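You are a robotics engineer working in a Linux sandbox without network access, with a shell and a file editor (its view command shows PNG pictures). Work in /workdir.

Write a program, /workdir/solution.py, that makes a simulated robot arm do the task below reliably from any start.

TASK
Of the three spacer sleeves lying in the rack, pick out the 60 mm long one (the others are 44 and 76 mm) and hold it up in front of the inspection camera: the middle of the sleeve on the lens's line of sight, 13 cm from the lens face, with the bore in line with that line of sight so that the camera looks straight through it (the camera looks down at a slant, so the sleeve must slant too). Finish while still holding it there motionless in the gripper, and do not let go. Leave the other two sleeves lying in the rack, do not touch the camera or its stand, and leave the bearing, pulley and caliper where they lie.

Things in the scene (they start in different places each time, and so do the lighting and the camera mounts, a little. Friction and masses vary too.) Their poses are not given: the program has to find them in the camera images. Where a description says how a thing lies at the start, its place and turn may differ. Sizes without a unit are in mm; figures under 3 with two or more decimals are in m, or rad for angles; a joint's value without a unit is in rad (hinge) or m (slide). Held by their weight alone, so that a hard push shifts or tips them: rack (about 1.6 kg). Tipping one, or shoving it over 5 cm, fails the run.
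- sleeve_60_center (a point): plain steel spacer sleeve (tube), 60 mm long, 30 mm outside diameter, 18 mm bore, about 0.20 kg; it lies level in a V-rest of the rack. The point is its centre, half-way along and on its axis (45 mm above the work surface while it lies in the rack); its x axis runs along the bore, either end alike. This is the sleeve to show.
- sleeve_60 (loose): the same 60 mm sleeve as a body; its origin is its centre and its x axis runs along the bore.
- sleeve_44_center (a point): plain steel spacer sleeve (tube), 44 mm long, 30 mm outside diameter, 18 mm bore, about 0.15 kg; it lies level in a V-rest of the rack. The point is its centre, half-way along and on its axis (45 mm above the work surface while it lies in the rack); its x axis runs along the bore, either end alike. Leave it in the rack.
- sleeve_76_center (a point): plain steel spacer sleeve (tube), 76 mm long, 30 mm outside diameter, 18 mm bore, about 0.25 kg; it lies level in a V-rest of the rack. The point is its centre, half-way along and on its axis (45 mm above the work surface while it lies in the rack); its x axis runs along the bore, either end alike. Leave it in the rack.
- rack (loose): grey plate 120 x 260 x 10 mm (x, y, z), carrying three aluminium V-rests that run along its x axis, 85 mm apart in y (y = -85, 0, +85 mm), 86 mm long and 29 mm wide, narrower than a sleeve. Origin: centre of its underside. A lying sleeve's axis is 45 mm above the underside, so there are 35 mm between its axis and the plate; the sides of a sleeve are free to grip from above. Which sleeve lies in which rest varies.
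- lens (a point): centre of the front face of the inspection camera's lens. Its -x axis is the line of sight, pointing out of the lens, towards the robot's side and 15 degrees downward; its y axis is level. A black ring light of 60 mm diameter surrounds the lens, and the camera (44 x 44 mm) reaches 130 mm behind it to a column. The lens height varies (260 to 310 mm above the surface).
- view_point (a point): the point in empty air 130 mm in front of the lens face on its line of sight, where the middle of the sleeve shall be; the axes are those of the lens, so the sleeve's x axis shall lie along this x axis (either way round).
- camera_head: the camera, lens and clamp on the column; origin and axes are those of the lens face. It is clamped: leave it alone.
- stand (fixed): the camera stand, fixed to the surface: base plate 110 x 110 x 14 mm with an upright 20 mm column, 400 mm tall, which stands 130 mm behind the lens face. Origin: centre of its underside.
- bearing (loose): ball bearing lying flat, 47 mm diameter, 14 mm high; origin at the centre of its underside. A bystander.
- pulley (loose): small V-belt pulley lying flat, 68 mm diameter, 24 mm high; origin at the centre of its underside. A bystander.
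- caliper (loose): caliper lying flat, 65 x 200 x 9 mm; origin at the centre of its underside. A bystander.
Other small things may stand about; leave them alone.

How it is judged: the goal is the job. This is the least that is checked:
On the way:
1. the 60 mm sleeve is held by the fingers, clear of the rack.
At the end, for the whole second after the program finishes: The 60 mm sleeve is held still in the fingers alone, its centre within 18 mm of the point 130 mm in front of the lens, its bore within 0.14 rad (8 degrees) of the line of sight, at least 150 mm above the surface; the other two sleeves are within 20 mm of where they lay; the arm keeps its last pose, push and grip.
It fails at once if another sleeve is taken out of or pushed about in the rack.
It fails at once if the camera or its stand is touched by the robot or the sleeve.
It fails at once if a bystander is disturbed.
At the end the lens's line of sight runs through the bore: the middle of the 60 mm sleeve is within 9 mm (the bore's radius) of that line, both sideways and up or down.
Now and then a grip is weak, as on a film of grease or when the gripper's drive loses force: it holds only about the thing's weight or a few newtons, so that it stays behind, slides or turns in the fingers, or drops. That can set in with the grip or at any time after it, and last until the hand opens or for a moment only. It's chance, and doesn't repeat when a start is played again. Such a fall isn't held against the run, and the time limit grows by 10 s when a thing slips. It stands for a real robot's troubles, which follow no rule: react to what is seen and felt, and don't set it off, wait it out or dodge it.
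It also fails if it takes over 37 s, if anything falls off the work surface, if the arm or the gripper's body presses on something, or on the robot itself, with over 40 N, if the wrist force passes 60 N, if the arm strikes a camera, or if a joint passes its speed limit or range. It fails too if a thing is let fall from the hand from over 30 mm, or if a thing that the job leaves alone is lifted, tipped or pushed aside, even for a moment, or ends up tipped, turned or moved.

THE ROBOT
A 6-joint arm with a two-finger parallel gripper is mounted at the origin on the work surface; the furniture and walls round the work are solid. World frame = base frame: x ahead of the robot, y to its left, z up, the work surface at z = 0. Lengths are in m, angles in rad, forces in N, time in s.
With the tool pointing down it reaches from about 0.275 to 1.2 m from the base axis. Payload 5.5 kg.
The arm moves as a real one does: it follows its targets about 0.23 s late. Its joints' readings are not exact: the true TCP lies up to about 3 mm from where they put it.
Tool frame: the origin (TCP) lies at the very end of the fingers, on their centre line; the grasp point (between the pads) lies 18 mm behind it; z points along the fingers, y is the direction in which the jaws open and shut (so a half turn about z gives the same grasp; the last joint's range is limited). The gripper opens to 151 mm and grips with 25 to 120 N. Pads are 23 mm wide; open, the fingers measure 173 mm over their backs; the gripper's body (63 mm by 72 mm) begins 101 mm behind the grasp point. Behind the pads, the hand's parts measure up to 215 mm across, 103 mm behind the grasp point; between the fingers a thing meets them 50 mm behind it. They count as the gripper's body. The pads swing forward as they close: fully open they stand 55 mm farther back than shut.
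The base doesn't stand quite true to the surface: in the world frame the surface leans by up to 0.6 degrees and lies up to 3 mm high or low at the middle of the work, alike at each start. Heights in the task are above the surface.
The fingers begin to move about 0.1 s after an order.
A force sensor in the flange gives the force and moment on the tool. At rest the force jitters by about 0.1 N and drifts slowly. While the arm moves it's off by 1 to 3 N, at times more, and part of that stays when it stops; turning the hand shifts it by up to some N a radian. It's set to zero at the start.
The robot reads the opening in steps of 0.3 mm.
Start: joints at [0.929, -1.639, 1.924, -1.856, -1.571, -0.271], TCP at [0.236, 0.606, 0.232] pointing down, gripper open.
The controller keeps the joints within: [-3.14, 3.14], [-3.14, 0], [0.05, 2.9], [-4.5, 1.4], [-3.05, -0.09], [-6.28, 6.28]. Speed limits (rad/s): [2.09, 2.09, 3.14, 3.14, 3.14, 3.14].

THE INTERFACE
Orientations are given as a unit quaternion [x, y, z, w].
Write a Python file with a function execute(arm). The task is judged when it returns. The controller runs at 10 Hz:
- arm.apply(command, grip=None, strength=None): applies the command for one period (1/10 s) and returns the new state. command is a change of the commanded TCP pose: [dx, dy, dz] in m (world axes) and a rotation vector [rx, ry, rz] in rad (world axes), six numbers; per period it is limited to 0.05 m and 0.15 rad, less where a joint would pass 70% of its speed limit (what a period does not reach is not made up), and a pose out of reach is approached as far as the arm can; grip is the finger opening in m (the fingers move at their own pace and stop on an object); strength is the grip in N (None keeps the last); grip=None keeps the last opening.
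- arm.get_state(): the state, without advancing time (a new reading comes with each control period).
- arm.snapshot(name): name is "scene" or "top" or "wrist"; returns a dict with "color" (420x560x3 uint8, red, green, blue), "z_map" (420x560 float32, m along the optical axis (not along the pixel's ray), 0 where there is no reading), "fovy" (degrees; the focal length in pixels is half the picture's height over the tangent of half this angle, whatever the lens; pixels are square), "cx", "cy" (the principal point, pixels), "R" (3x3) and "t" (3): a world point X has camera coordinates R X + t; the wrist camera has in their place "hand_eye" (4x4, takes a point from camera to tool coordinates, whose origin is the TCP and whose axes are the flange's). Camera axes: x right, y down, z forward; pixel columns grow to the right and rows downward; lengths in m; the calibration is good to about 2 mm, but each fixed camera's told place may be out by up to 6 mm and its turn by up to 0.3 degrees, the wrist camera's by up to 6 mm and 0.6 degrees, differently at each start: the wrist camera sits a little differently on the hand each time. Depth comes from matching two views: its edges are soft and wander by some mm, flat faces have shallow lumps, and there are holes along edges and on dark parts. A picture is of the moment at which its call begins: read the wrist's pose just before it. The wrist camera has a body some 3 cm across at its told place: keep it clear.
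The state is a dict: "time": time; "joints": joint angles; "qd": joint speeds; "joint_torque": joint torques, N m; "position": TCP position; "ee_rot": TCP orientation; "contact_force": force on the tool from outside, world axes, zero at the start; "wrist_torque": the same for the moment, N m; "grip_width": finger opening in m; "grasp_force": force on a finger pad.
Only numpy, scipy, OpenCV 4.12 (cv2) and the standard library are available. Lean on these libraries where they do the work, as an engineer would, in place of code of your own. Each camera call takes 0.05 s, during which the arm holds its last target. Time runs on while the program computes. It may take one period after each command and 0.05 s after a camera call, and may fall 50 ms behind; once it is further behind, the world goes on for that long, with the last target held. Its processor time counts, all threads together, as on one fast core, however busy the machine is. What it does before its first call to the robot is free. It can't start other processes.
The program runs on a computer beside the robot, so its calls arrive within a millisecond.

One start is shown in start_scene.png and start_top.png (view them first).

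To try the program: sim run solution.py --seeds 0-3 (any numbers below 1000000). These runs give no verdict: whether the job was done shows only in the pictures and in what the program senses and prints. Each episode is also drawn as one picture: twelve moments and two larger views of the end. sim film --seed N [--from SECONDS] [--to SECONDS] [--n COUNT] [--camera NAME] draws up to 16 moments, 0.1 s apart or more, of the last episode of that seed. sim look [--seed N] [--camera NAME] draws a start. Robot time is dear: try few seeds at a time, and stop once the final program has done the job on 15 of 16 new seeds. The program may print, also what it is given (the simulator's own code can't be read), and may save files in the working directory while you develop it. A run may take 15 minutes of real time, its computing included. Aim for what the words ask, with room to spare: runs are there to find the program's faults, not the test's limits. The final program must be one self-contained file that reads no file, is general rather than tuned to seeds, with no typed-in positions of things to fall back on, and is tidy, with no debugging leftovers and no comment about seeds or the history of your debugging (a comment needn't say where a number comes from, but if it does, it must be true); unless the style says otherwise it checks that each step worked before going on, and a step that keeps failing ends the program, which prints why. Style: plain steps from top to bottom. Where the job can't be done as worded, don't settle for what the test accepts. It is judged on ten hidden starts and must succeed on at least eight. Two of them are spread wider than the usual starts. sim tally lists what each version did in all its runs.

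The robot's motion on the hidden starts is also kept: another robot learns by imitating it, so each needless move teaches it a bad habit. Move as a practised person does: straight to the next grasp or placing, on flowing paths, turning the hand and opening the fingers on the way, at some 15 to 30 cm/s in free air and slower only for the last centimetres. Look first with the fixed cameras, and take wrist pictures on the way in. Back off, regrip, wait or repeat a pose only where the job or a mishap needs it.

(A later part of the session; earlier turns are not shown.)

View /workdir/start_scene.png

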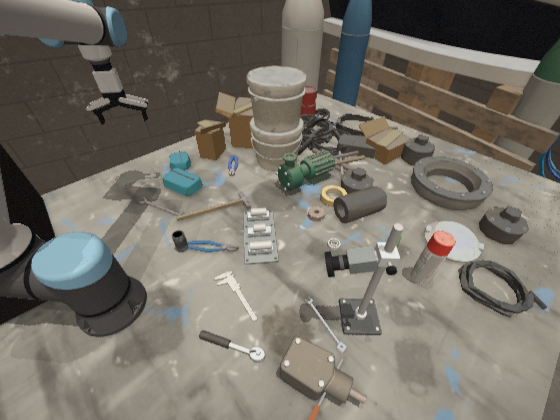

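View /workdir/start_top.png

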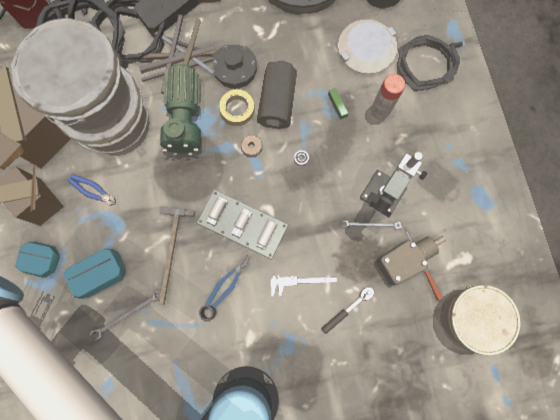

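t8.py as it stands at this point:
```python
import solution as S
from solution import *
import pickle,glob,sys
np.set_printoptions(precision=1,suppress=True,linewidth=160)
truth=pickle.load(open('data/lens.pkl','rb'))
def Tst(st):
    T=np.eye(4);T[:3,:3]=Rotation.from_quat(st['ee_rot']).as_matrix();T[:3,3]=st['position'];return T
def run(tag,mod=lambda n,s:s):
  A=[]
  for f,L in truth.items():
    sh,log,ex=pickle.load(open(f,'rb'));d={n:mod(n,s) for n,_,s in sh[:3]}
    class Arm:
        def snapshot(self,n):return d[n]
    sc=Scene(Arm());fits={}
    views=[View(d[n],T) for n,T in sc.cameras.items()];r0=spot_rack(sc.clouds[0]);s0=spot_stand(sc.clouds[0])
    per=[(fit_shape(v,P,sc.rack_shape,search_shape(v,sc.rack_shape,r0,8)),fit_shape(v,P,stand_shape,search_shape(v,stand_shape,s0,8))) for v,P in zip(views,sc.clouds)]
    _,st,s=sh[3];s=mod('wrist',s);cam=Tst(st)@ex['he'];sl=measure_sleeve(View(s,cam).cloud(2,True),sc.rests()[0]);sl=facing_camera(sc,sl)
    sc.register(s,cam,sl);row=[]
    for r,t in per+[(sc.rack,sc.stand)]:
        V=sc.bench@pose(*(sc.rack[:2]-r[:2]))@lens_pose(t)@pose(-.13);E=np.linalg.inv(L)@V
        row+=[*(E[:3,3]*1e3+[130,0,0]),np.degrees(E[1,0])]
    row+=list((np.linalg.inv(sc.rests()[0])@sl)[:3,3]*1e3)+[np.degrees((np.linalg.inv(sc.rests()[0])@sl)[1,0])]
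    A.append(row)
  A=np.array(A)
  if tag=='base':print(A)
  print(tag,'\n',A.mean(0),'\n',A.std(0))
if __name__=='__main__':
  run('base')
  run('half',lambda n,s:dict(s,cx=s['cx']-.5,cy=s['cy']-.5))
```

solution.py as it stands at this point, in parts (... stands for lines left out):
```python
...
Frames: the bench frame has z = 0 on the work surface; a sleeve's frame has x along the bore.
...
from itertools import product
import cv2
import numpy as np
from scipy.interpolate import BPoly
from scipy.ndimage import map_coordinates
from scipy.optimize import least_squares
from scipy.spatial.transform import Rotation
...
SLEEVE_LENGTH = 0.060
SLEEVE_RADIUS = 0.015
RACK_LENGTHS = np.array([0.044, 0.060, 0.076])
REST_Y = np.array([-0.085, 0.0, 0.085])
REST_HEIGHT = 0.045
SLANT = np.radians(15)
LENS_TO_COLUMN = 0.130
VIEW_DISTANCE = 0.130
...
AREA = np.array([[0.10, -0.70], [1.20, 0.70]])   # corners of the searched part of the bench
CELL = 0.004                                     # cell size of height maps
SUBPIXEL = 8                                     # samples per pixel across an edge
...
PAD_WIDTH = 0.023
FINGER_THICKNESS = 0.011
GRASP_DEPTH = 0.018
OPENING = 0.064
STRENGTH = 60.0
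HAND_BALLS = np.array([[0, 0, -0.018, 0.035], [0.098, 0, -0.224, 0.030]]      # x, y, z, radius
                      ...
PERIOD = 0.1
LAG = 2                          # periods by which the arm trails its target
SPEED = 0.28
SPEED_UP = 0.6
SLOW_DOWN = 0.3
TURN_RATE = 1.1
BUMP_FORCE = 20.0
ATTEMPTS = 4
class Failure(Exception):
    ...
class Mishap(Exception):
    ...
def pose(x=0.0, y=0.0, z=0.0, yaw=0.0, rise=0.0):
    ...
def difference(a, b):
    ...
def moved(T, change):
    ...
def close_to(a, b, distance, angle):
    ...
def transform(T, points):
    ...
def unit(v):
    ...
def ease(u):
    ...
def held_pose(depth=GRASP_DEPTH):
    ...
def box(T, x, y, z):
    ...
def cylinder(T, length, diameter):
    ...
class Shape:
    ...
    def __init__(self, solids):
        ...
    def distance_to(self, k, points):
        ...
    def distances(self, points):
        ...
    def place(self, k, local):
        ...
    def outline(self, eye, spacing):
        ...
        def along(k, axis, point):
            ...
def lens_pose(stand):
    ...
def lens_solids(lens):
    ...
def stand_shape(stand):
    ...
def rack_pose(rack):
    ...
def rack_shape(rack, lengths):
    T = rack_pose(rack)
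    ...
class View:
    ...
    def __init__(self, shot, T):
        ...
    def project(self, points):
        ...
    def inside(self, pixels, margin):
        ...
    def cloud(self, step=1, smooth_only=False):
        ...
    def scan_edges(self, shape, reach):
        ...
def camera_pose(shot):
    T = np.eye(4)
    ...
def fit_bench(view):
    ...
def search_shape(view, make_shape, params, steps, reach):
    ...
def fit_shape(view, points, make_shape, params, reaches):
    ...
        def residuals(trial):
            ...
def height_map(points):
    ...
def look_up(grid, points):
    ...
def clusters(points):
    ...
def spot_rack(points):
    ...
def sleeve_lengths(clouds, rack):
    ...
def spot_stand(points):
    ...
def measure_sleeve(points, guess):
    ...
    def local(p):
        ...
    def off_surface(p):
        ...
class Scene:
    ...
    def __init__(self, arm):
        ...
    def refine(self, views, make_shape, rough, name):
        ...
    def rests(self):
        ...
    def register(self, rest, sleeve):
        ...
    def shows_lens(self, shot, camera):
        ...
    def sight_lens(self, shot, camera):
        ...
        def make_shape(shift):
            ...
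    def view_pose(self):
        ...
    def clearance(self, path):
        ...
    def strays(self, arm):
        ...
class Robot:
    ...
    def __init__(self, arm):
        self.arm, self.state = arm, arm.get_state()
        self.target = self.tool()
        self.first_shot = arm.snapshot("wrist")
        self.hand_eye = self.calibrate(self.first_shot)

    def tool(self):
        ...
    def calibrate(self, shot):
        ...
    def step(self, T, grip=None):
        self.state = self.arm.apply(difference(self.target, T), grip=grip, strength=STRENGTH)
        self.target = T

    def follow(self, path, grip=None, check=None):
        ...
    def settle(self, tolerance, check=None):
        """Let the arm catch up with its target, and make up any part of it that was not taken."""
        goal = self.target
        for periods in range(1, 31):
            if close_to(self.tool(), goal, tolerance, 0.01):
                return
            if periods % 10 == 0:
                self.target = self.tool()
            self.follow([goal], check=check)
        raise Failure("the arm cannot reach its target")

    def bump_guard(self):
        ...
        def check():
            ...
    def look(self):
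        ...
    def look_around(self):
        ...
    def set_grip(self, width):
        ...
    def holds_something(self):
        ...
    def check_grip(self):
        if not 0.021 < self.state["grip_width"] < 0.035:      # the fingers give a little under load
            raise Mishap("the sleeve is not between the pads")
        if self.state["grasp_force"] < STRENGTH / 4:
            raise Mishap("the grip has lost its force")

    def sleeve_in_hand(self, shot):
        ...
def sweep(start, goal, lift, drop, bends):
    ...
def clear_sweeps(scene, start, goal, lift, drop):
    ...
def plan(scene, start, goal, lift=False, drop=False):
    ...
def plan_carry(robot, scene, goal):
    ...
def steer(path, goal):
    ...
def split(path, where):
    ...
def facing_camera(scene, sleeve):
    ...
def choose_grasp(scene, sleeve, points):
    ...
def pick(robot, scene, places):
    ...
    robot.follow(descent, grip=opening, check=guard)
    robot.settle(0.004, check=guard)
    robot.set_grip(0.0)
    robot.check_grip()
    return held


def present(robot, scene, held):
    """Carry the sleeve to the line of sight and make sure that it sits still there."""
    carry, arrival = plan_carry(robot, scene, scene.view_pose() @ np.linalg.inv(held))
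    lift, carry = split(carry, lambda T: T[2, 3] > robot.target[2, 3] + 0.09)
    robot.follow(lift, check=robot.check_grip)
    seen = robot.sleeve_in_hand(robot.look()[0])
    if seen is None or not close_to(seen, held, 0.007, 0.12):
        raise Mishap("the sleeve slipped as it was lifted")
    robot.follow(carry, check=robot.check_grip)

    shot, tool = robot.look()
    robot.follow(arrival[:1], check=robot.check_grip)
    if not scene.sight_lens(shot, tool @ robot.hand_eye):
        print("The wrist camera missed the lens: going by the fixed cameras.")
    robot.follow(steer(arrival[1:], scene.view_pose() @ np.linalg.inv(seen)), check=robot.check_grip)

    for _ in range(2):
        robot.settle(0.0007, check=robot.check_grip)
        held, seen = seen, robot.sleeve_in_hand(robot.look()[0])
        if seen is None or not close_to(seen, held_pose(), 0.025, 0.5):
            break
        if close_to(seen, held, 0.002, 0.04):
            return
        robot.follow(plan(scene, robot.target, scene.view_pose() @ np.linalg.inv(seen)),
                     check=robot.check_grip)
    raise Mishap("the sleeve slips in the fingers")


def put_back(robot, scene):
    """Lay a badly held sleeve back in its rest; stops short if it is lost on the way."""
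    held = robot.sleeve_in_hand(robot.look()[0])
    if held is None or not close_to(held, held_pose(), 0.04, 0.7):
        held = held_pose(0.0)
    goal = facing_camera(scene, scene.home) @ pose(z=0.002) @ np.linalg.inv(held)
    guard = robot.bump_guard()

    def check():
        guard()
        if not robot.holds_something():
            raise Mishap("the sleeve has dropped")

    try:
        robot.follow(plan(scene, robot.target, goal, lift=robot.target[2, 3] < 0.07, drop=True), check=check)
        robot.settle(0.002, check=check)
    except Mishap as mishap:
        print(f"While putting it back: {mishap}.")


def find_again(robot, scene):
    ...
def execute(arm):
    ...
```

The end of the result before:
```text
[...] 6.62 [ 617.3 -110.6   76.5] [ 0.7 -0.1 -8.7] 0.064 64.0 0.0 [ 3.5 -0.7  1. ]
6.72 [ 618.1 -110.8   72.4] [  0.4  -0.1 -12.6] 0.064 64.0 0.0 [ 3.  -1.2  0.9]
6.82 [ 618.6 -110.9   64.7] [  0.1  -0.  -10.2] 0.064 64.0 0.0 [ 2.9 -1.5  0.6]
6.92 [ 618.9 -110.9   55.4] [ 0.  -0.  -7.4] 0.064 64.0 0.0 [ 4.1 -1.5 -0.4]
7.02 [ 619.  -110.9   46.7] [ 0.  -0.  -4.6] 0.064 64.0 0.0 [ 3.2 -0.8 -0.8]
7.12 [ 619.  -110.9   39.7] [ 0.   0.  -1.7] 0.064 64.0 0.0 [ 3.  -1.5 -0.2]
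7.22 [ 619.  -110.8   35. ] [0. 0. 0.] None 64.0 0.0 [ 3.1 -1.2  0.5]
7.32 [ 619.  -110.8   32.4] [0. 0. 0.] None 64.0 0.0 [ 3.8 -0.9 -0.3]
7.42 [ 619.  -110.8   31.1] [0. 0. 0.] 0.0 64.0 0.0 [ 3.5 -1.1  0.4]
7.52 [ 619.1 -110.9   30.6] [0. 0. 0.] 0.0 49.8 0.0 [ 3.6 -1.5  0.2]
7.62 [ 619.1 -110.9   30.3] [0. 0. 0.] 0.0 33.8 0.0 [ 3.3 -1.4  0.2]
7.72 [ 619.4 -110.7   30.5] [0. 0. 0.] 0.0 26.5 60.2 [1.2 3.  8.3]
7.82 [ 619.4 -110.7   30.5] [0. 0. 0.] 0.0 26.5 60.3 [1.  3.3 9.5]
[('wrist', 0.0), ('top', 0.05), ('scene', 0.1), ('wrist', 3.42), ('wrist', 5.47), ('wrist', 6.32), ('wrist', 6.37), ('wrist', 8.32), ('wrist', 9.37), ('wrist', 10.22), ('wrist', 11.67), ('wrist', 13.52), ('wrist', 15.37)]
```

```bash
cd /workdir; python3 - <<'E'
s=open('solution.py').read()
def R(a,b):
    global s
    assert s.count(a)==1,a
    s=s.replace(a,b)
def B(a,b,new):
    global s
    i=s.index(a);j=s.index(b,i);s=s[:i]+new+s[j:]
R("        self.target = self.tool()\n        self.first_shot","        self.target = self.tool()\n        self.weak_periods = 0\n        self.first_shot")
R("        self.target = T\n","        self.target = T\n        self.weak_periods = self.weak_periods + 1 if self.state[\"grasp_force\"] < STRENGTH / 2 else 0\n")
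R('''        if self.state["grasp_force"] < STRENGTH / 4:''','''        if self.weak_periods > 1:''')
B("def present","def put_back",'''def usable_hold(robot, shot):
    """The sleeve's pose in the tool frame, provided that it still sits well between the pads."""
    held = robot.sleeve_in_hand(shot)
    if held is None or held[2, 3] > -0.005 or not close_to(held, held_pose(), 0.025, 0.45):
        raise Mishap("the sleeve has slipped too far in the fingers")
    return held


def present(robot, scene, grasped):
    """Carry the sleeve to the line of sight and make sure that it sits still there."""
    carry, arrival = plan_carry(robot, scene, scene.view_pose() @ np.linalg.inv(grasped))
    lift, carry = split(carry, lambda T: T[2, 3] > robot.target[2, 3] + 0.09)
    robot.follow(lift, check=robot.check_grip)
    if not close_to(usable_hold(robot, robot.look()[0]), grasped, 0.008, 0.15):
        raise Mishap("the sleeve slipped as it was lifted")
    robot.follow(carry, check=robot.check_grip)

    shot, tool = robot.look()
    held = usable_hold(robot, shot)
    robot.follow(arrival[:1], check=robot.check_grip)
    if not scene.sight_lens(shot, tool @ robot.hand_eye):
        print("The wrist camera missed the lens: going by the fixed cameras.")
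    robot.follow(steer(arrival[1:], scene.view_pose() @ np.linalg.inv(held)), check=robot.check_grip)

    for _ in range(3):
        robot.settle(0.0007, check=robot.check_grip)
        before, held = held, usable_hold(robot, robot.look()[0])
        if close_to(held, before, 0.0012, 0.03) and robot.weak_periods == 0:
            return
        correction = plan(scene, robot.target, scene.view_pose() @ np.linalg.inv(held))
        robot.follow(correction + correction[-1:] * LAG, check=robot.check_grip)
    raise Mishap("the sleeve keeps creeping in the fingers")


''')
open('solution.py','w').write(s)
E
mv data/run_* old/; python3 mkdev.py drop0.16; sim run dev.py --seeds 18-21
```

```text
seed 18: ran (10.19 s, 0.44 s of it while the program computed)
  peaks (forces smoothed over 0.04 s; joint_speed as a share of its limit): {'wrist_N': 11.51, 'joint_speed': 0.33}
  printed:
    t 0.59 rack [481.7  69.8 -27.5] [60. 76. 44.] view [ 382.6 -276.2  254.9  -31.9   14.7]
    shift [-1.3 -2.9  3.8]
    t 5.24 in hand [  1.7   0.2 -17.9   0.1   0.2] 60.8 26.5
    Mishap: the sleeve is not between the pads.
    strays [array([ 492.9, -202.5,   17.8,  116.7,    0.3]), array([488. ,  38. ,  42.5, 122.7,   0.3])]
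    strays [array([ 475.5, -213.7,   28.5,  165.4,    0.3]), array([1175. ,  278.7,   45.4,  127.1,    0.3])]
    strays [array([ 962.8, -575.8,   26.4,  105.9,    0.3])]
    strays [array([ 464.2, -224.6,   20.7,  141.5,    0.3])]
    strays [array([ 462. , -229.5,   19.7,  145.6,    0.3])]
    strays [array([ 465.6, -228.5,   19.4, -178.7,    0.2]), array([966.3,  49.4,  36.3,  97.1,   0.3])]
    Stopped: there is no way that keeps clear of the inspection camera.
    end t 8.89
    file 481_69
seed 19: ran (9.09 s, 0.39 s of it while the program computed)
  peaks (forces smoothed over 0.04 s; joint_speed as a share of its limit): {'wrist_N': 7.86, 'joint_speed': 0.25}
  printed:
    t 0.48 rack [572.7 -22.9 -19. ] [44. 76. 60.] view [ 467.6 -153.1  225.8  -33.7   14.7]
    shift [-2.  -7.   1.9]
    t 5.13 in hand [  1.2  -0.1 -18.3   0.4  -0.2] 60.6 26.8
    Mishap: the sleeve is not between the pads.
    strays []
    strays [array([ 662. , -122.9,   14.6,  176.6,    0.3])]
    strays [array([ 657.3, -173.9,   12.6, -177.9,    0.3])]
    strays [array([ 656.2, -210.6,   13. ,  175. ,    0.3])]
    strays [array([ 655.8, -211.3,   13.7,  179.9,    0.3])]
    Stopped: there is no way that keeps clear of the inspection camera.
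    end t 7.73
    file 572_22
seed 20: ran (12.41 s, 0.51 s of it while the program computed)
  peaks (forces smoothed over 0.04 s; joint_speed as a share of its limit): {'wrist_N': 10.6, 'joint_speed': 0.26}
  printed:
    t 0.66 rack [607.3 -68.1  -3.1] [76. 44. 60.] view [ 428.5 -223.9  261.   -23.8   14.8]
    shift [-3.6  6.4 -3.6]
    t 5.41 in hand [  2.6   0.2 -18.3  -0.3   0.5] 60.7 26.5
    Mishap: the sleeve is not between the pads.
    strays [array([ 510.7,  -96.6,   17.1, -147.9,    0.2])]
    strays [array([ 490.2,  -58.1,   17.3, -147.4,    0.2])]
    strays [array([ 465.5,  -26.6,   16.1, -153.4,    0.2]), array([ 855.4, -123.5,   63.8,  169.5,    0.2])]
    strays [array([ 448.2,    0.7,   16.2, -143.8,    0.2]), array([1000.8,   -7.5,   58.7,  144.2,    0.1]), array([ 897.7, -127.4,   66.5,  174.3,    0.2])]
    strays [array([ 435.5,   26.2,   17.8, -146.3,    0.2]), array([1008.6,   -9.1,   41.7,   84.2,   -0. ])]
    strays []
    strays [array([ 414.9,   67.7,   23.1, -169.6,    0.2]), array([ 956.9, -132.6,   66.2,  169.1,    0.2])]
    strays [array([ 931.6, -132. ,   71.6,  157.1,    0.2])]
    strays [array([408.4,  86.7,  21.5, 167.1,   0.2]), array([1008. ,  -13.8,   56.4,  135.1,    0.1])]
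    strays [array([403.5,  95.4,  29.1, 165.2,   0.2])]
    strays [array([ 939.2, -132.3,   72.6,  165.4,    0.2])]
    strays [array([ 392.9,  103.9,   24.4, -144.5,    0.2])]
    strays [array([ 395.8,  105.7,   20.4, -150.3,    0.2])]
    strays []
    strays [array([394.4, 103.6,  30.9, 174.5,   0.2])]
    Stopped: the sleeve does not come to rest.
    end t 11.11
    file 607_68
seed 21: ran (12.02 s, 0.42 s of it while the program computed)
  peaks (forces smoothed over 0.04 s; joint_speed as a share of its limit): {'wrist_N': 5.09, 'joint_speed': 0.32}
  printed:
    t 0.51 rack [622.6 -43.3 -43.7] [76. 60. 44.] view [ 484.8 -153.2  264.2  -24.9   14.8]
    shift [-3.4 -6.7 -6.3]
    t 5.46 in hand [  0.6   0.5 -18.1   0.1   0.1] 61.1 26.8
    Mishap: the sleeve is not between the pads.
    strays [array([ 434.9, -330.7,   25.5,  166. ,    0.1])]
    strays [array([ 509.3, -294.3,   15.2,  145.8,    0.2])]
    strays [array([ 523.2, -272.3,   14.8,  149.9,    0.2])]
    strays [array([ 533.9, -254.9,   14.3,  154.1,    0.2])]
    strays []
    strays []
    Mishap: the 60 mm sleeve is not where it was expected.
    strays []
    strays [array([ 549.3, -220.2,   19.2, -158.2,   -0.1])]
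    strays [array([ 554.7, -209.8,   14. ,  146.6,    0.2])]
    strays [array([ 556.2, -211.5,   14. ,  148.4,    0.2])]
    Stopped: there is no way that keeps clear of the inspection camera.
    end t 10.66
    file 622_43
seed 18 drawn, picture: /workdir/pics/film_41_18.png
seed 19 drawn, picture: /workdir/pics/film_41_19.png
seed 20 drawn, picture: /workdir/pics/film_41_20.png
seed 21 drawn, picture: /workdir/pics/film_41_21.png
4 run
```

View /workdir/pics/film_41_18.png

View /workdir/pics/film_41_20.png

View /workdir/pics/film_41_21.png

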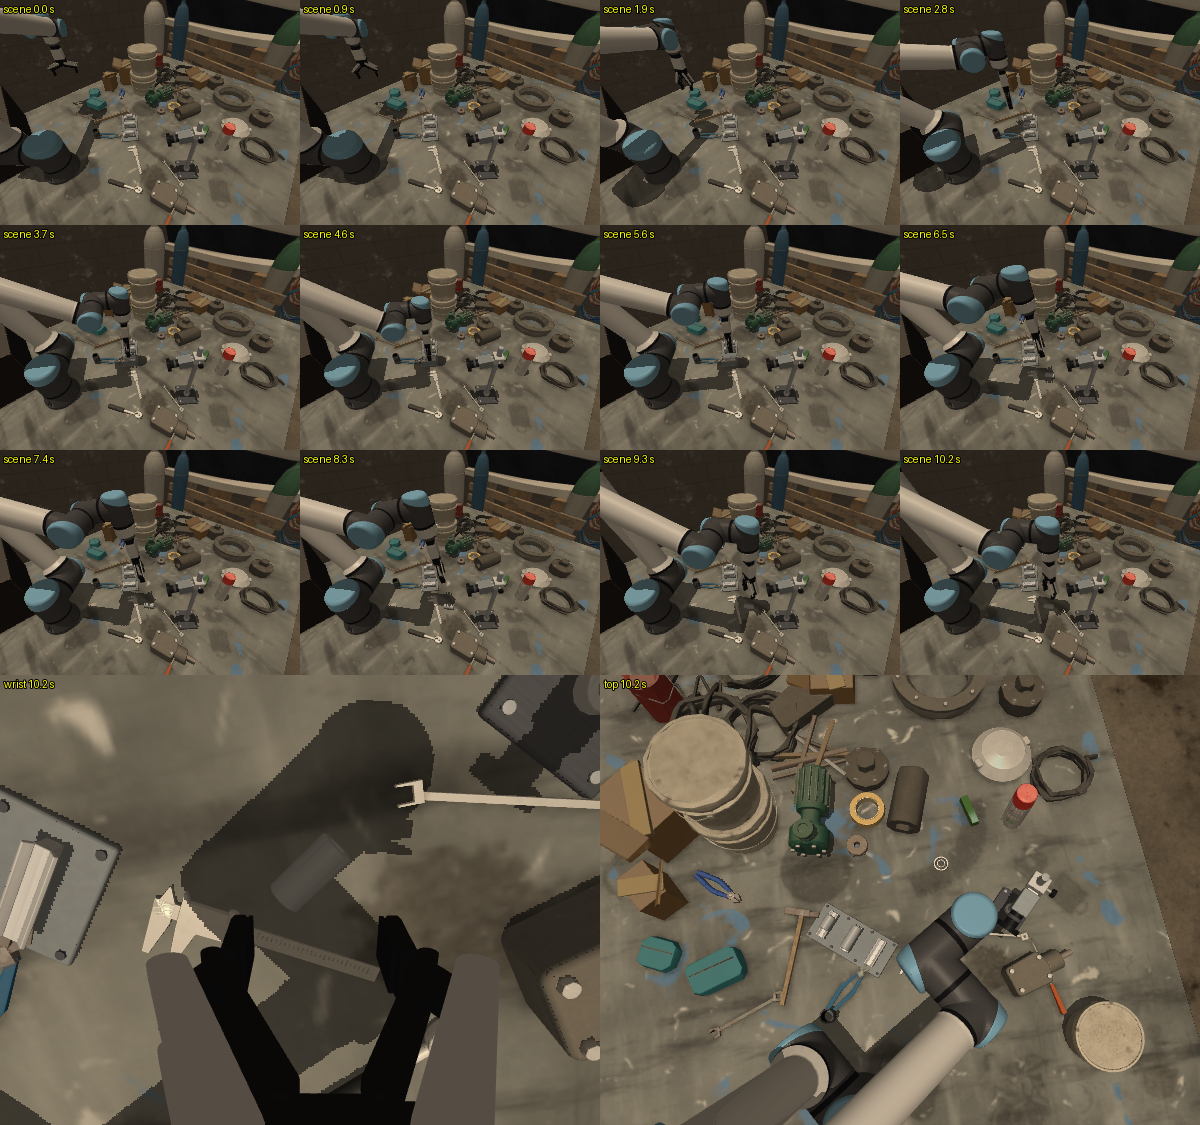

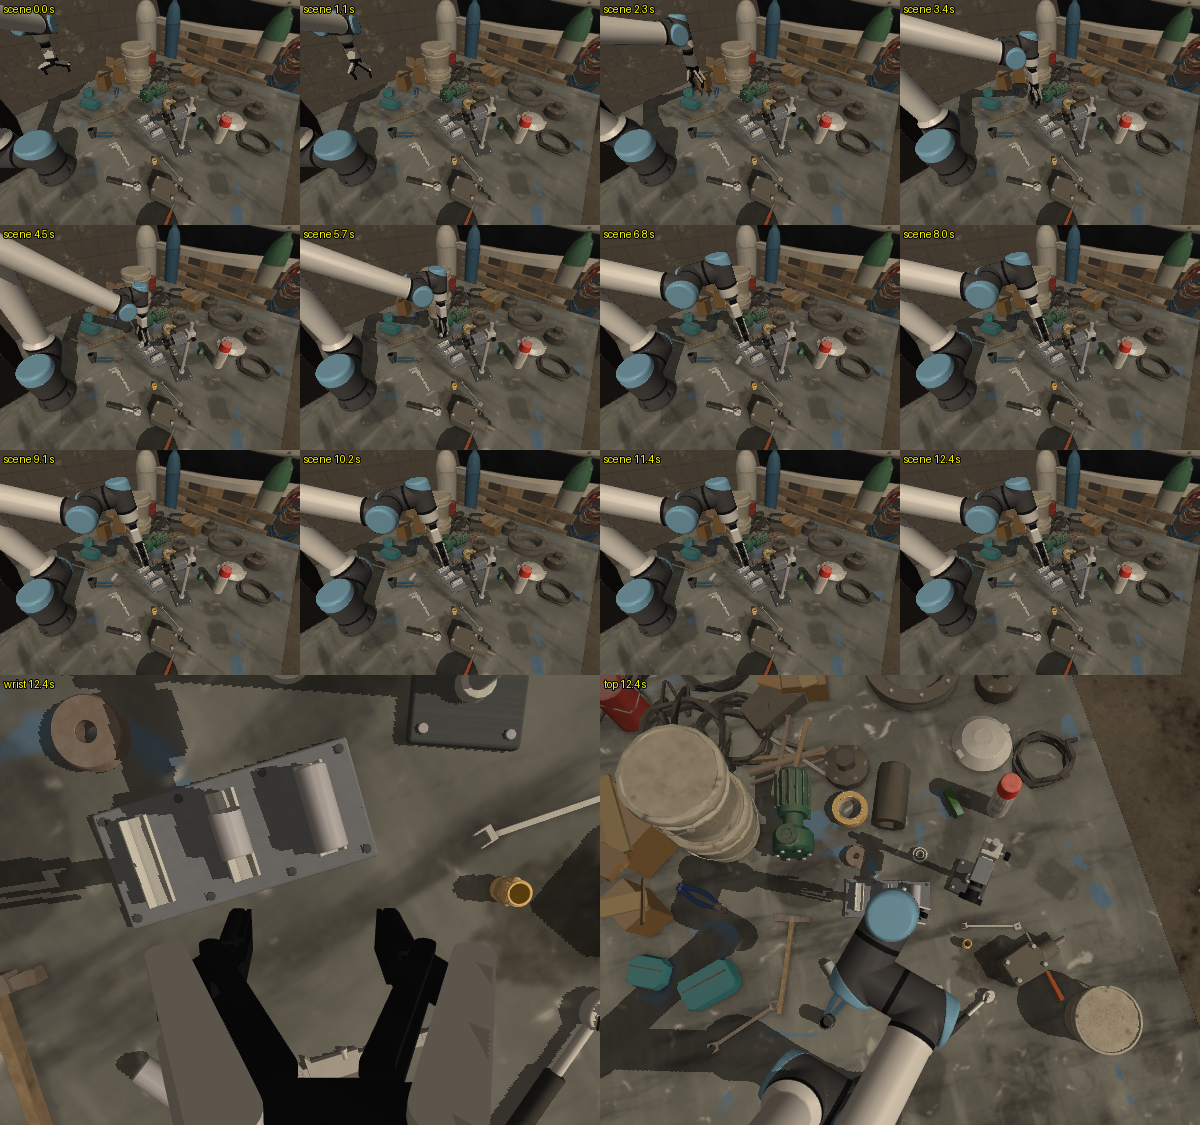

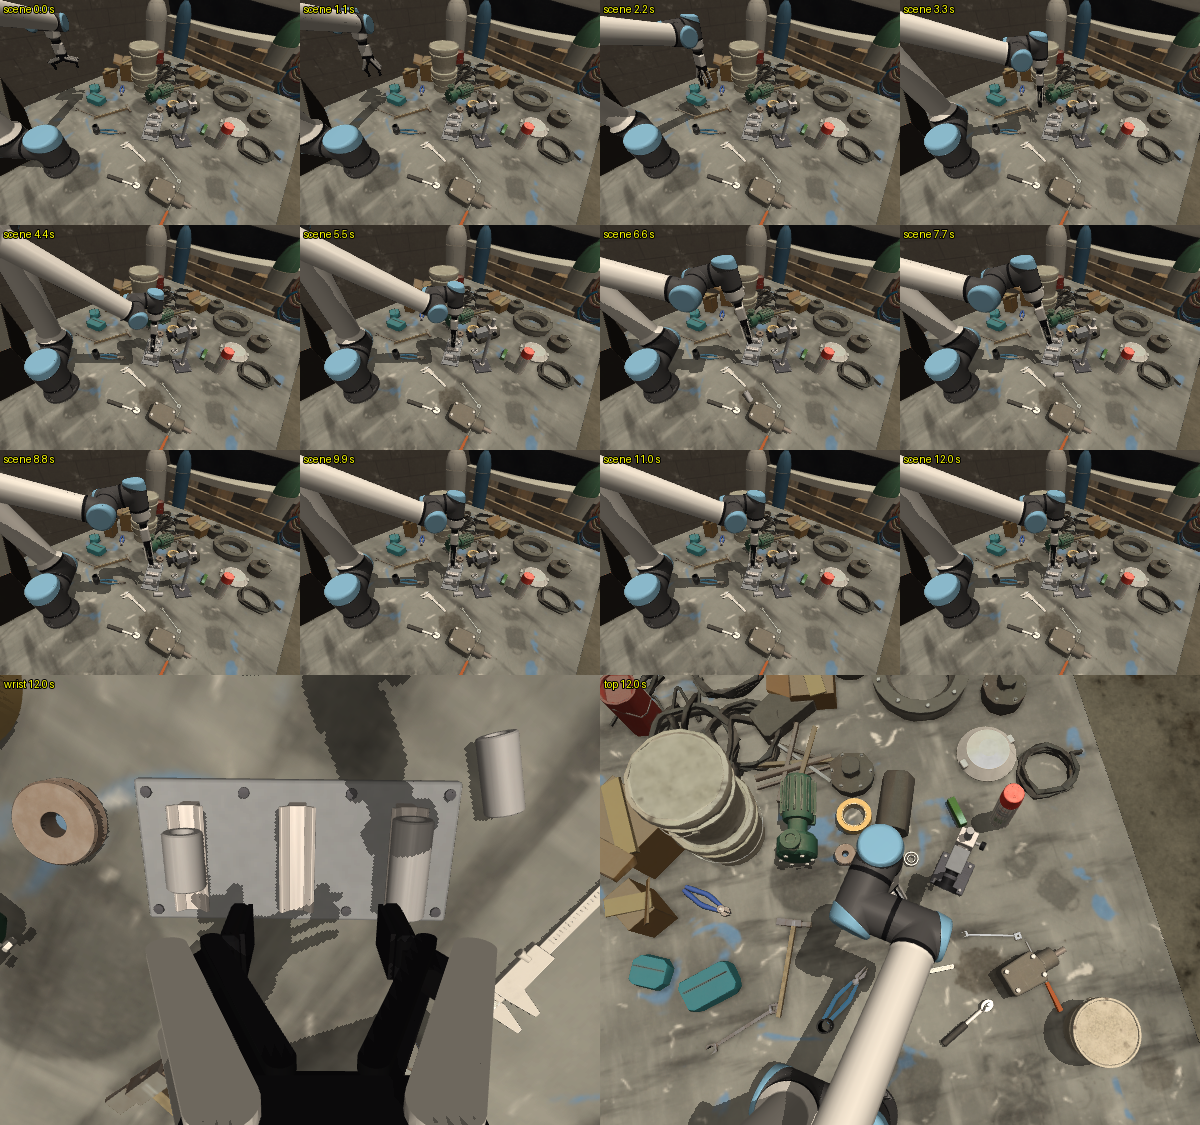

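```bash
cd /workdir; cat > fk.py <<'E'
import numpy as np,pickle,glob
np.set_printoptions(precision=3,suppress=True,linewidth=160)
def fk(q):
    d=[.1807,0,0,.17415,.11985,.11655];a=[0,-.6127,-.57155,0,0,0];al=[np.pi/2,0,0,np.pi/2,-np.pi/2,0]
    T=np.diag([-1.,-1,1,1]);o=[]
    for t,dd,aa,l in zip(q,d,a,al):
        c,s,C,S=np.cos(t),np.sin(t),np.cos(l),np.sin(l)
        T=T@np.array([[c,-s*C,s*S,aa*c],[s,c*C,-c*S,aa*s],[0,S,C,dd],[0,0,0,1]]);o.append(T)
    return o
if __name__=='__main__':
  print([T[:3,3] for T in fk([0.929,-1.6387,1.9242,-1.8563,-1.5708,-.271])])
  for f in glob.glob('old/run_*')+glob.glob('data/run_*'):
    sh,log,ex=pickle.load(open(f,'rb'));L=log[:ex['nl']];st=min(L,key=lambda l:l[0]['position'][2])[0]
    print(L[-1][0]['position'],L[-1][0]['joints'],'| grasp',st['position'],[T[:3,3] for T in fk(st['joints'])][2:4],ex['stand'][:2])
E
python3 fk.py; cat > t11.py <<'E'
from t8 import *
ims=[]
for f in sorted(glob.glob('data/run_drop*')):
    sh,log,ex=pickle.load(open(f,'rb'));d={n:s for n,_,s in sh[:3]}
    class Arm:
        def snapshot(self,n):return d[n]
    sc=Scene(Arm());print(f);fx=[x for x in sh[3:] if x[0]!='wrist']
    for a,b in zip(fx[::2],fx[1::2]):
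        pts=[];row=[]
        for n,st,s in(a,b):
            old=d[n]['z_map'];new=s['z_map']
            near=cv2.erode(cv2.medianBlur(np.where(old>0,old,np.float32(9)),3),np.ones((3,3)))
            m=np.uint8((new>0)&(old>0)&(cv2.medianBlur(new,3)<near-.008));m=cv2.morphologyEx(m,cv2.MORPH_OPEN,np.ones((3,3)))
            P=View(dict(s,z_map=new*m),sc.cameras[n]).cloud();pts.append(P[(P[:,2]>.012)&(P[:,2]<.1)]);row.append(np.where(m[...,None],(0,0,255),s['color'][...,::-1]).astype(np.uint8))
        C=sorted(clusters(np.vstack(pts)),key=len,reverse=True)[:3]
        print('  ',[(len(c),(np.r_[c[:,:2].mean(0),np.percentile(c[:,2],90)]*1e3).round().tolist(),(np.sqrt(np.linalg.eigvalsh(np.cov(c[:,:2].T)))*1e3).round().tolist()) for c in C if len(c)>3])
    ims.append(np.vstack(row))
cv2.imwrite('pics/z.png',np.hstack(ims))
E
python3 t11.py
```

View /workdir/pics/z.png

```text
[array([0.   , 0.   , 0.181]), array([-0.025, -0.033,  0.792]), array([0.303, 0.406, 0.631]), array([0.164, 0.51 , 0.631]), array([0.236, 0.606, 0.631]), array([0.236, 0.606, 0.514])]
[ 0.399 -0.21   0.216] [-1.033 -2.236  2.385 -1.926 -1.417 -0.63 ] | grasp [ 0.488 -0.018  0.024] [array([ 0.313, -0.132,  0.423]), array([0.38 , 0.028, 0.423])] [ 0.637 -0.302]
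[ 0.512 -0.162  0.232] [-0.679 -2.015  2.269 -2.064 -1.517 -0.209] | grasp [0.631 0.058 0.026] [array([ 0.486, -0.093,  0.426]), array([0.519, 0.078, 0.426])] [ 0.743 -0.268]
[ 0.383 -0.231  0.236] [-1.147 -2.241  2.343 -1.833 -1.369 -0.887] | grasp [0.446 0.012 0.027] [array([ 0.272, -0.107,  0.426]), array([0.336, 0.055, 0.426])] [ 0.626 -0.287]
[ 0.417 -0.142  0.256] [-0.774 -2.261  2.335 -1.903 -1.532 -0.187] | grasp [0.468 0.065 0.028] [array([ 0.313, -0.076,  0.427]), array([0.353, 0.094, 0.427])] [ 0.627 -0.291]
[ 0.366 -0.301  0.214] [-1.256 -2.164  2.354 -1.922 -1.367 -0.9  ] | grasp [0.516 0.031 0.03 ] [array([ 0.357, -0.103,  0.43 ]), array([0.405, 0.064, 0.43 ])] [ 0.608 -0.388]
[ 0.493 -0.108  0.239] [-0.576 -2.088  2.298 -2.037 -1.561 -0.02 ] | grasp [ 0.491 -0.031  0.028] [array([ 0.316, -0.142,  0.429]), array([0.388, 0.017, 0.429])] [ 0.714 -0.235]
[ 0.395 -0.329  0.236] [-1.174 -2.091  2.297 -1.992 -1.411 -0.643] | grasp [0.527 0.011 0.024] [array([ 0.363, -0.118,  0.424]), array([0.416, 0.048, 0.424])] [ 0.61  -0.451]
[ 0.454 -0.211  0.235] [-0.86  -2.113  2.314 -2.016 -1.49  -0.325] | grasp [ 0.619 -0.111  0.03 ] [array([ 0.437, -0.215,  0.43 ]), array([ 0.514, -0.059,  0.43 ])] [ 0.671 -0.336]
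[ 0.409 -0.291  0.244] [-1.125 -2.098  2.272 -1.917 -1.396 -0.783] | grasp [0.523 0.133 0.02 ] [array([ 0.398, -0.032,  0.421]), array([0.412, 0.142, 0.421])] [ 0.646 -0.37 ]
[ 0.358 -0.234  0.233] [-1.289 -2.333  2.383 -1.773 -1.306 -1.036] | grasp [ 0.564 -0.084  0.028] [array([ 0.382, -0.189,  0.427]), array([ 0.459, -0.033,  0.427])] [ 0.607 -0.291]
[ 0.35  -0.321  0.218] [-1.33  -2.142  2.33  -1.879 -1.346 -1.048] | grasp [0.539 0.054 0.024] [array([ 0.384, -0.09 ,  0.423]), array([0.423, 0.08 , 0.423])] [ 0.595 -0.383]
[ 0.451 -0.328  0.261] [-1.08  -1.979  2.182 -1.948 -1.397 -0.774] | grasp [0.632 0.01  0.029] [array([ 0.471, -0.127,  0.428]), array([0.517, 0.041, 0.428])] [ 0.689 -0.4  ]
[ 0.382 -0.176  0.255] [-1.051 -2.34   2.349 -1.784 -1.394 -0.682] | grasp [0.474 0.136 0.029] [array([ 0.34 , -0.029,  0.428]), array([0.355, 0.145, 0.428])] [ 0.627 -0.259]
[ 0.414 -0.176  0.246] [-0.895 -2.235  2.335 -1.897 -1.473 -0.373] | grasp [ 0.522 -0.042  0.027] [array([ 0.345, -0.154,  0.427]), array([0.416, 0.006, 0.427])] [ 0.638 -0.288]
[ 0.461 -0.225  0.218] [-0.946 -2.08   2.322 -2.015 -1.4   -0.681] | grasp [0.392 0.206 0.03 ] [array([0.287, 0.022, 0.428]), array([0.273, 0.196, 0.428])] [ 0.713 -0.281]
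[ 0.394 -0.293  0.222] [-1.201 -2.122  2.322 -1.921 -1.349 -0.97 ] | grasp [0.517 0.05  0.028] [array([ 0.359, -0.091,  0.427]), array([0.402, 0.078, 0.427])] [ 0.645 -0.351]
[ 0.543 -0.11   0.221] [-0.544 -1.949  2.239 -2.07  -1.539 -0.191] | grasp [0.608 0.023 0.028] [array([ 0.451, -0.116,  0.427]), array([0.494, 0.053, 0.427])] [ 0.662 -0.327]
[ 0.614 -0.055  0.15 ] [-0.379 -1.645  2.083 -2.007 -1.566  0.384] | grasp [ 0.619 -0.05   0.027] [array([ 0.445, -0.172,  0.426]), array([ 0.508, -0.009,  0.426])] [ 0.717 -0.259]
[ 0.467 -0.21   0.179] [-0.784 -1.895  2.231 -1.945 -1.553 -0.677] | grasp [ 0.441 -0.009  0.03 ] [array([ 0.262, -0.119,  0.43 ]), array([0.334, 0.039, 0.43 ])] [ 0.599 -0.41 ]
[ 0.54  -0.121  0.205] [-0.53  -1.95   2.284 -2.151 -1.585  0.047] | grasp [0.598 0.05  0.025] [array([ 0.447, -0.096,  0.425]), array([0.484, 0.075, 0.425])] [ 0.679 -0.294]
data/run_drop0.16_481_69.pkl
   [(155, [495.0, -196.0, 30.0], [10.0, 17.0]), (8, [183.0, 230.0, 91.0], [3.0, 11.0]), (6, [119.0, -239.0, 77.0], [3.0, 6.0])]
   [(185, [484.0, -209.0, 33.0], [10.0, 18.0]), (22, [199.0, 135.0, 95.0], [2.0, 9.0]), (14, [443.0, -227.0, 84.0], [1.0, 6.0])]
   [(165, [474.0, -214.0, 31.0], [9.0, 17.0]), (27, [205.0, 146.0, 90.0], [2.0, 12.0]), (18, [135.0, 65.0, 93.0], [3.0, 7.0])]
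   [(181, [466.0, -220.0, 30.0], [9.0, 18.0]), (17, [258.0, -219.0, 87.0], [3.0, 9.0]), (13, [514.0, -54.0, 86.0], [5.0, 11.0])]
   [(186, [464.0, -225.0, 32.0], [9.0, 18.0]), (11, [222.0, 11.0, 78.0], [2.0, 8.0]), (9, [219.0, 187.0, 70.0], [0.0, 6.0])]
   [(157, [465.0, -228.0, 29.0], [9.0, 16.0]), (13, [261.0, -212.0, 73.0], [2.0, 9.0]), (12, [107.0, 35.0, 86.0], [2.0, 4.0])]
data/run_drop0.16_572_22.pkl
   [(271, [665.0, -66.0, 41.0], [11.0, 19.0]), (15, [166.0, 173.0, 87.0], [3.0, 7.0]), (10, [355.0, 143.0, 93.0], [4.0, 7.0])]
   [(299, [667.0, -116.0, 32.0], [12.0, 19.0]), (9, [822.0, 340.0, 51.0], [1.0, 5.0]), (8, [316.0, -229.0, 97.0], [3.0, 5.0])]
   [(270, [660.0, -167.0, 30.0], [11.0, 17.0]), (59, [170.0, 241.0, 84.0], [6.0, 25.0]), (7, [620.0, -113.0, 88.0], [3.0, 10.0])]
   [(269, [658.0, -205.0, 30.0], [8.0, 18.0]), (21, [163.0, 290.0, 77.0], [7.0, 27.0]), (16, [178.0, 207.0, 83.0], [1.0, 7.0])]
   [(265, [659.0, -204.0, 30.0], [9.0, 18.0]), (16, [134.0, 287.0, 81.0], [4.0, 10.0]), (14, [177.0, 197.0, 80.0], [1.0, 9.0])]
data/run_drop0.16_607_68.pkl
   [(124, [513.0, -103.0, 31.0], [9.0, 18.0]), (26, [106.0, 71.0, 92.0], [3.0, 12.0]), (16, [529.0, -176.0, 93.0], [3.0, 7.0])]
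   [(126, [494.0, -64.0, 31.0], [8.0, 20.0]), (29, [163.0, 224.0, 85.0], [5.0, 12.0]), (14, [629.0, -43.0, 91.0], [6.0, 9.0])]
   [(131, [470.0, -33.0, 28.0], [9.0, 19.0]), (7, [139.0, -192.0, 92.0], [3.0, 7.0]), (7, [160.0, 230.0, 72.0], [1.0, 6.0])]
   [(104, [452.0, -5.0, 28.0], [8.0, 17.0]), (20, [111.0, 273.0, 82.0], [4.0, 11.0]), (14, [260.0, -280.0, 70.0], [5.0, 8.0])]
   [(109, [438.0, 19.0, 31.0], [8.0, 18.0]), (7, [104.0, 276.0, 77.0], [2.0, 8.0]), (6, [305.0, 72.0, 82.0], [3.0, 4.0])]
   [(115, [425.0, 39.0, 29.0], [9.0, 19.0]), (16, [547.0, -190.0, 80.0], [4.0, 6.0]), (15, [109.0, 274.0, 90.0], [3.0, 9.0])]
   [(125, [415.0, 58.0, 28.0], [12.0, 19.0]), (17, [222.0, -56.0, 76.0], [1.0, 10.0]), (11, [333.0, -234.0, 66.0], [3.0, 9.0])]
   [(137, [410.0, 74.0, 31.0], [9.0, 19.0]), (27, [530.0, 19.0, 86.0], [5.0, 14.0]), (20, [360.0, 108.0, 68.0], [4.0, 15.0])]
   [(132, [405.0, 84.0, 30.0], [9.0, 18.0]), (28, [515.0, -173.0, 93.0], [5.0, 10.0]), (27, [108.0, 70.0, 90.0], [3.0, 13.0])]
   [(143, [402.0, 93.0, 32.0], [8.0, 19.0]), (10, [168.0, 167.0, 94.0], [3.0, 6.0]), (9, [238.0, -267.0, 90.0], [4.0, 7.0])]
   [(176, [401.0, 97.0, 35.0], [9.0, 17.0]), (17, [404.0, -114.0, 87.0], [3.0, 10.0]), (15, [575.0, -181.0, 92.0], [5.0, 8.0])]
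   [(167, [397.0, 98.0, 33.0], [9.0, 17.0]), (12, [316.0, 88.0, 68.0], [3.0, 8.0]), (10, [554.0, 6.0, 95.0], [3.0, 8.0])]
   [(169, [399.0, 100.0, 31.0], [8.0, 18.0]), (29, [531.0, -186.0, 93.0], [3.0, 10.0]), (9, [146.0, -198.0, 76.0], [4.0, 6.0])]
   [(172, [400.0, 100.0, 36.0], [11.0, 18.0]), (30, [153.0, 239.0, 85.0], [3.0, 12.0]), (17, [105.0, 64.0, 90.0], [3.0, 7.0])]
   [(166, [398.0, 99.0, 34.0], [8.0, 17.0]), (20, [547.0, -189.0, 87.0], [4.0, 6.0]), (19, [127.0, 105.0, 94.0], [3.0, 6.0])]
data/run_drop0.16_622_43.pkl
   [(415, [439.0, -324.0, 41.0], [11.0, 20.0]), (24, [150.0, 127.0, 87.0], [3.0, 10.0]), (16, [113.0, 31.0, 86.0], [1.0, 10.0])]
   [(359, [512.0, -287.0, 31.0], [9.0, 17.0]), (13, [147.0, 122.0, 86.0], [3.0, 6.0]), (11, [568.0, -202.0, 71.0], [4.0, 7.0])]
   [(356, [526.0, -266.0, 31.0], [9.0, 17.0]), (22, [301.0, -234.0, 83.0], [3.0, 17.0]), (16, [147.0, -201.0, 87.0], [5.0, 10.0])]
   [(343, [538.0, -248.0, 30.0], [9.0, 18.0]), (13, [277.0, -256.0, 71.0], [3.0, 8.0]), (10, [576.0, -179.0, 75.0], [5.0, 6.0])]
   [(323, [547.0, -231.0, 32.0], [10.0, 17.0]), (19, [167.0, 151.0, 89.0], [3.0, 9.0]), (12, [521.0, -181.0, 91.0], [3.0, 6.0])]
   [(308, [553.0, -220.0, 31.0], [9.0, 18.0]), (10, [582.0, -171.0, 74.0], [4.0, 7.0]), (7, [556.0, 8.0, 75.0], [2.0, 7.0])]
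   [(148, [564.0, -204.0, 30.0], [10.0, 21.0]), (18, [812.0, -106.0, 84.0], [3.0, 11.0]), (13, [767.0, 53.0, 75.0], [4.0, 10.0])]
   [(158, [567.0, -199.0, 31.0], [14.0, 25.0]), (17, [172.0, 76.0, 69.0], [3.0, 14.0]), (15, [650.0, -105.0, 93.0], [3.0, 10.0])]
   [(135, [560.0, -203.0, 28.0], [9.0, 17.0]), (33, [721.0, -103.0, 79.0], [1.0, 20.0]), (24, [111.0, 118.0, 91.0], [3.0, 9.0])]
   [(131, [561.0, -204.0, 29.0], [9.0, 17.0]), (24, [514.0, 64.0, 88.0], [1.0, 12.0]), (17, [128.0, 286.0, 70.0], [8.0, 29.0])]
```

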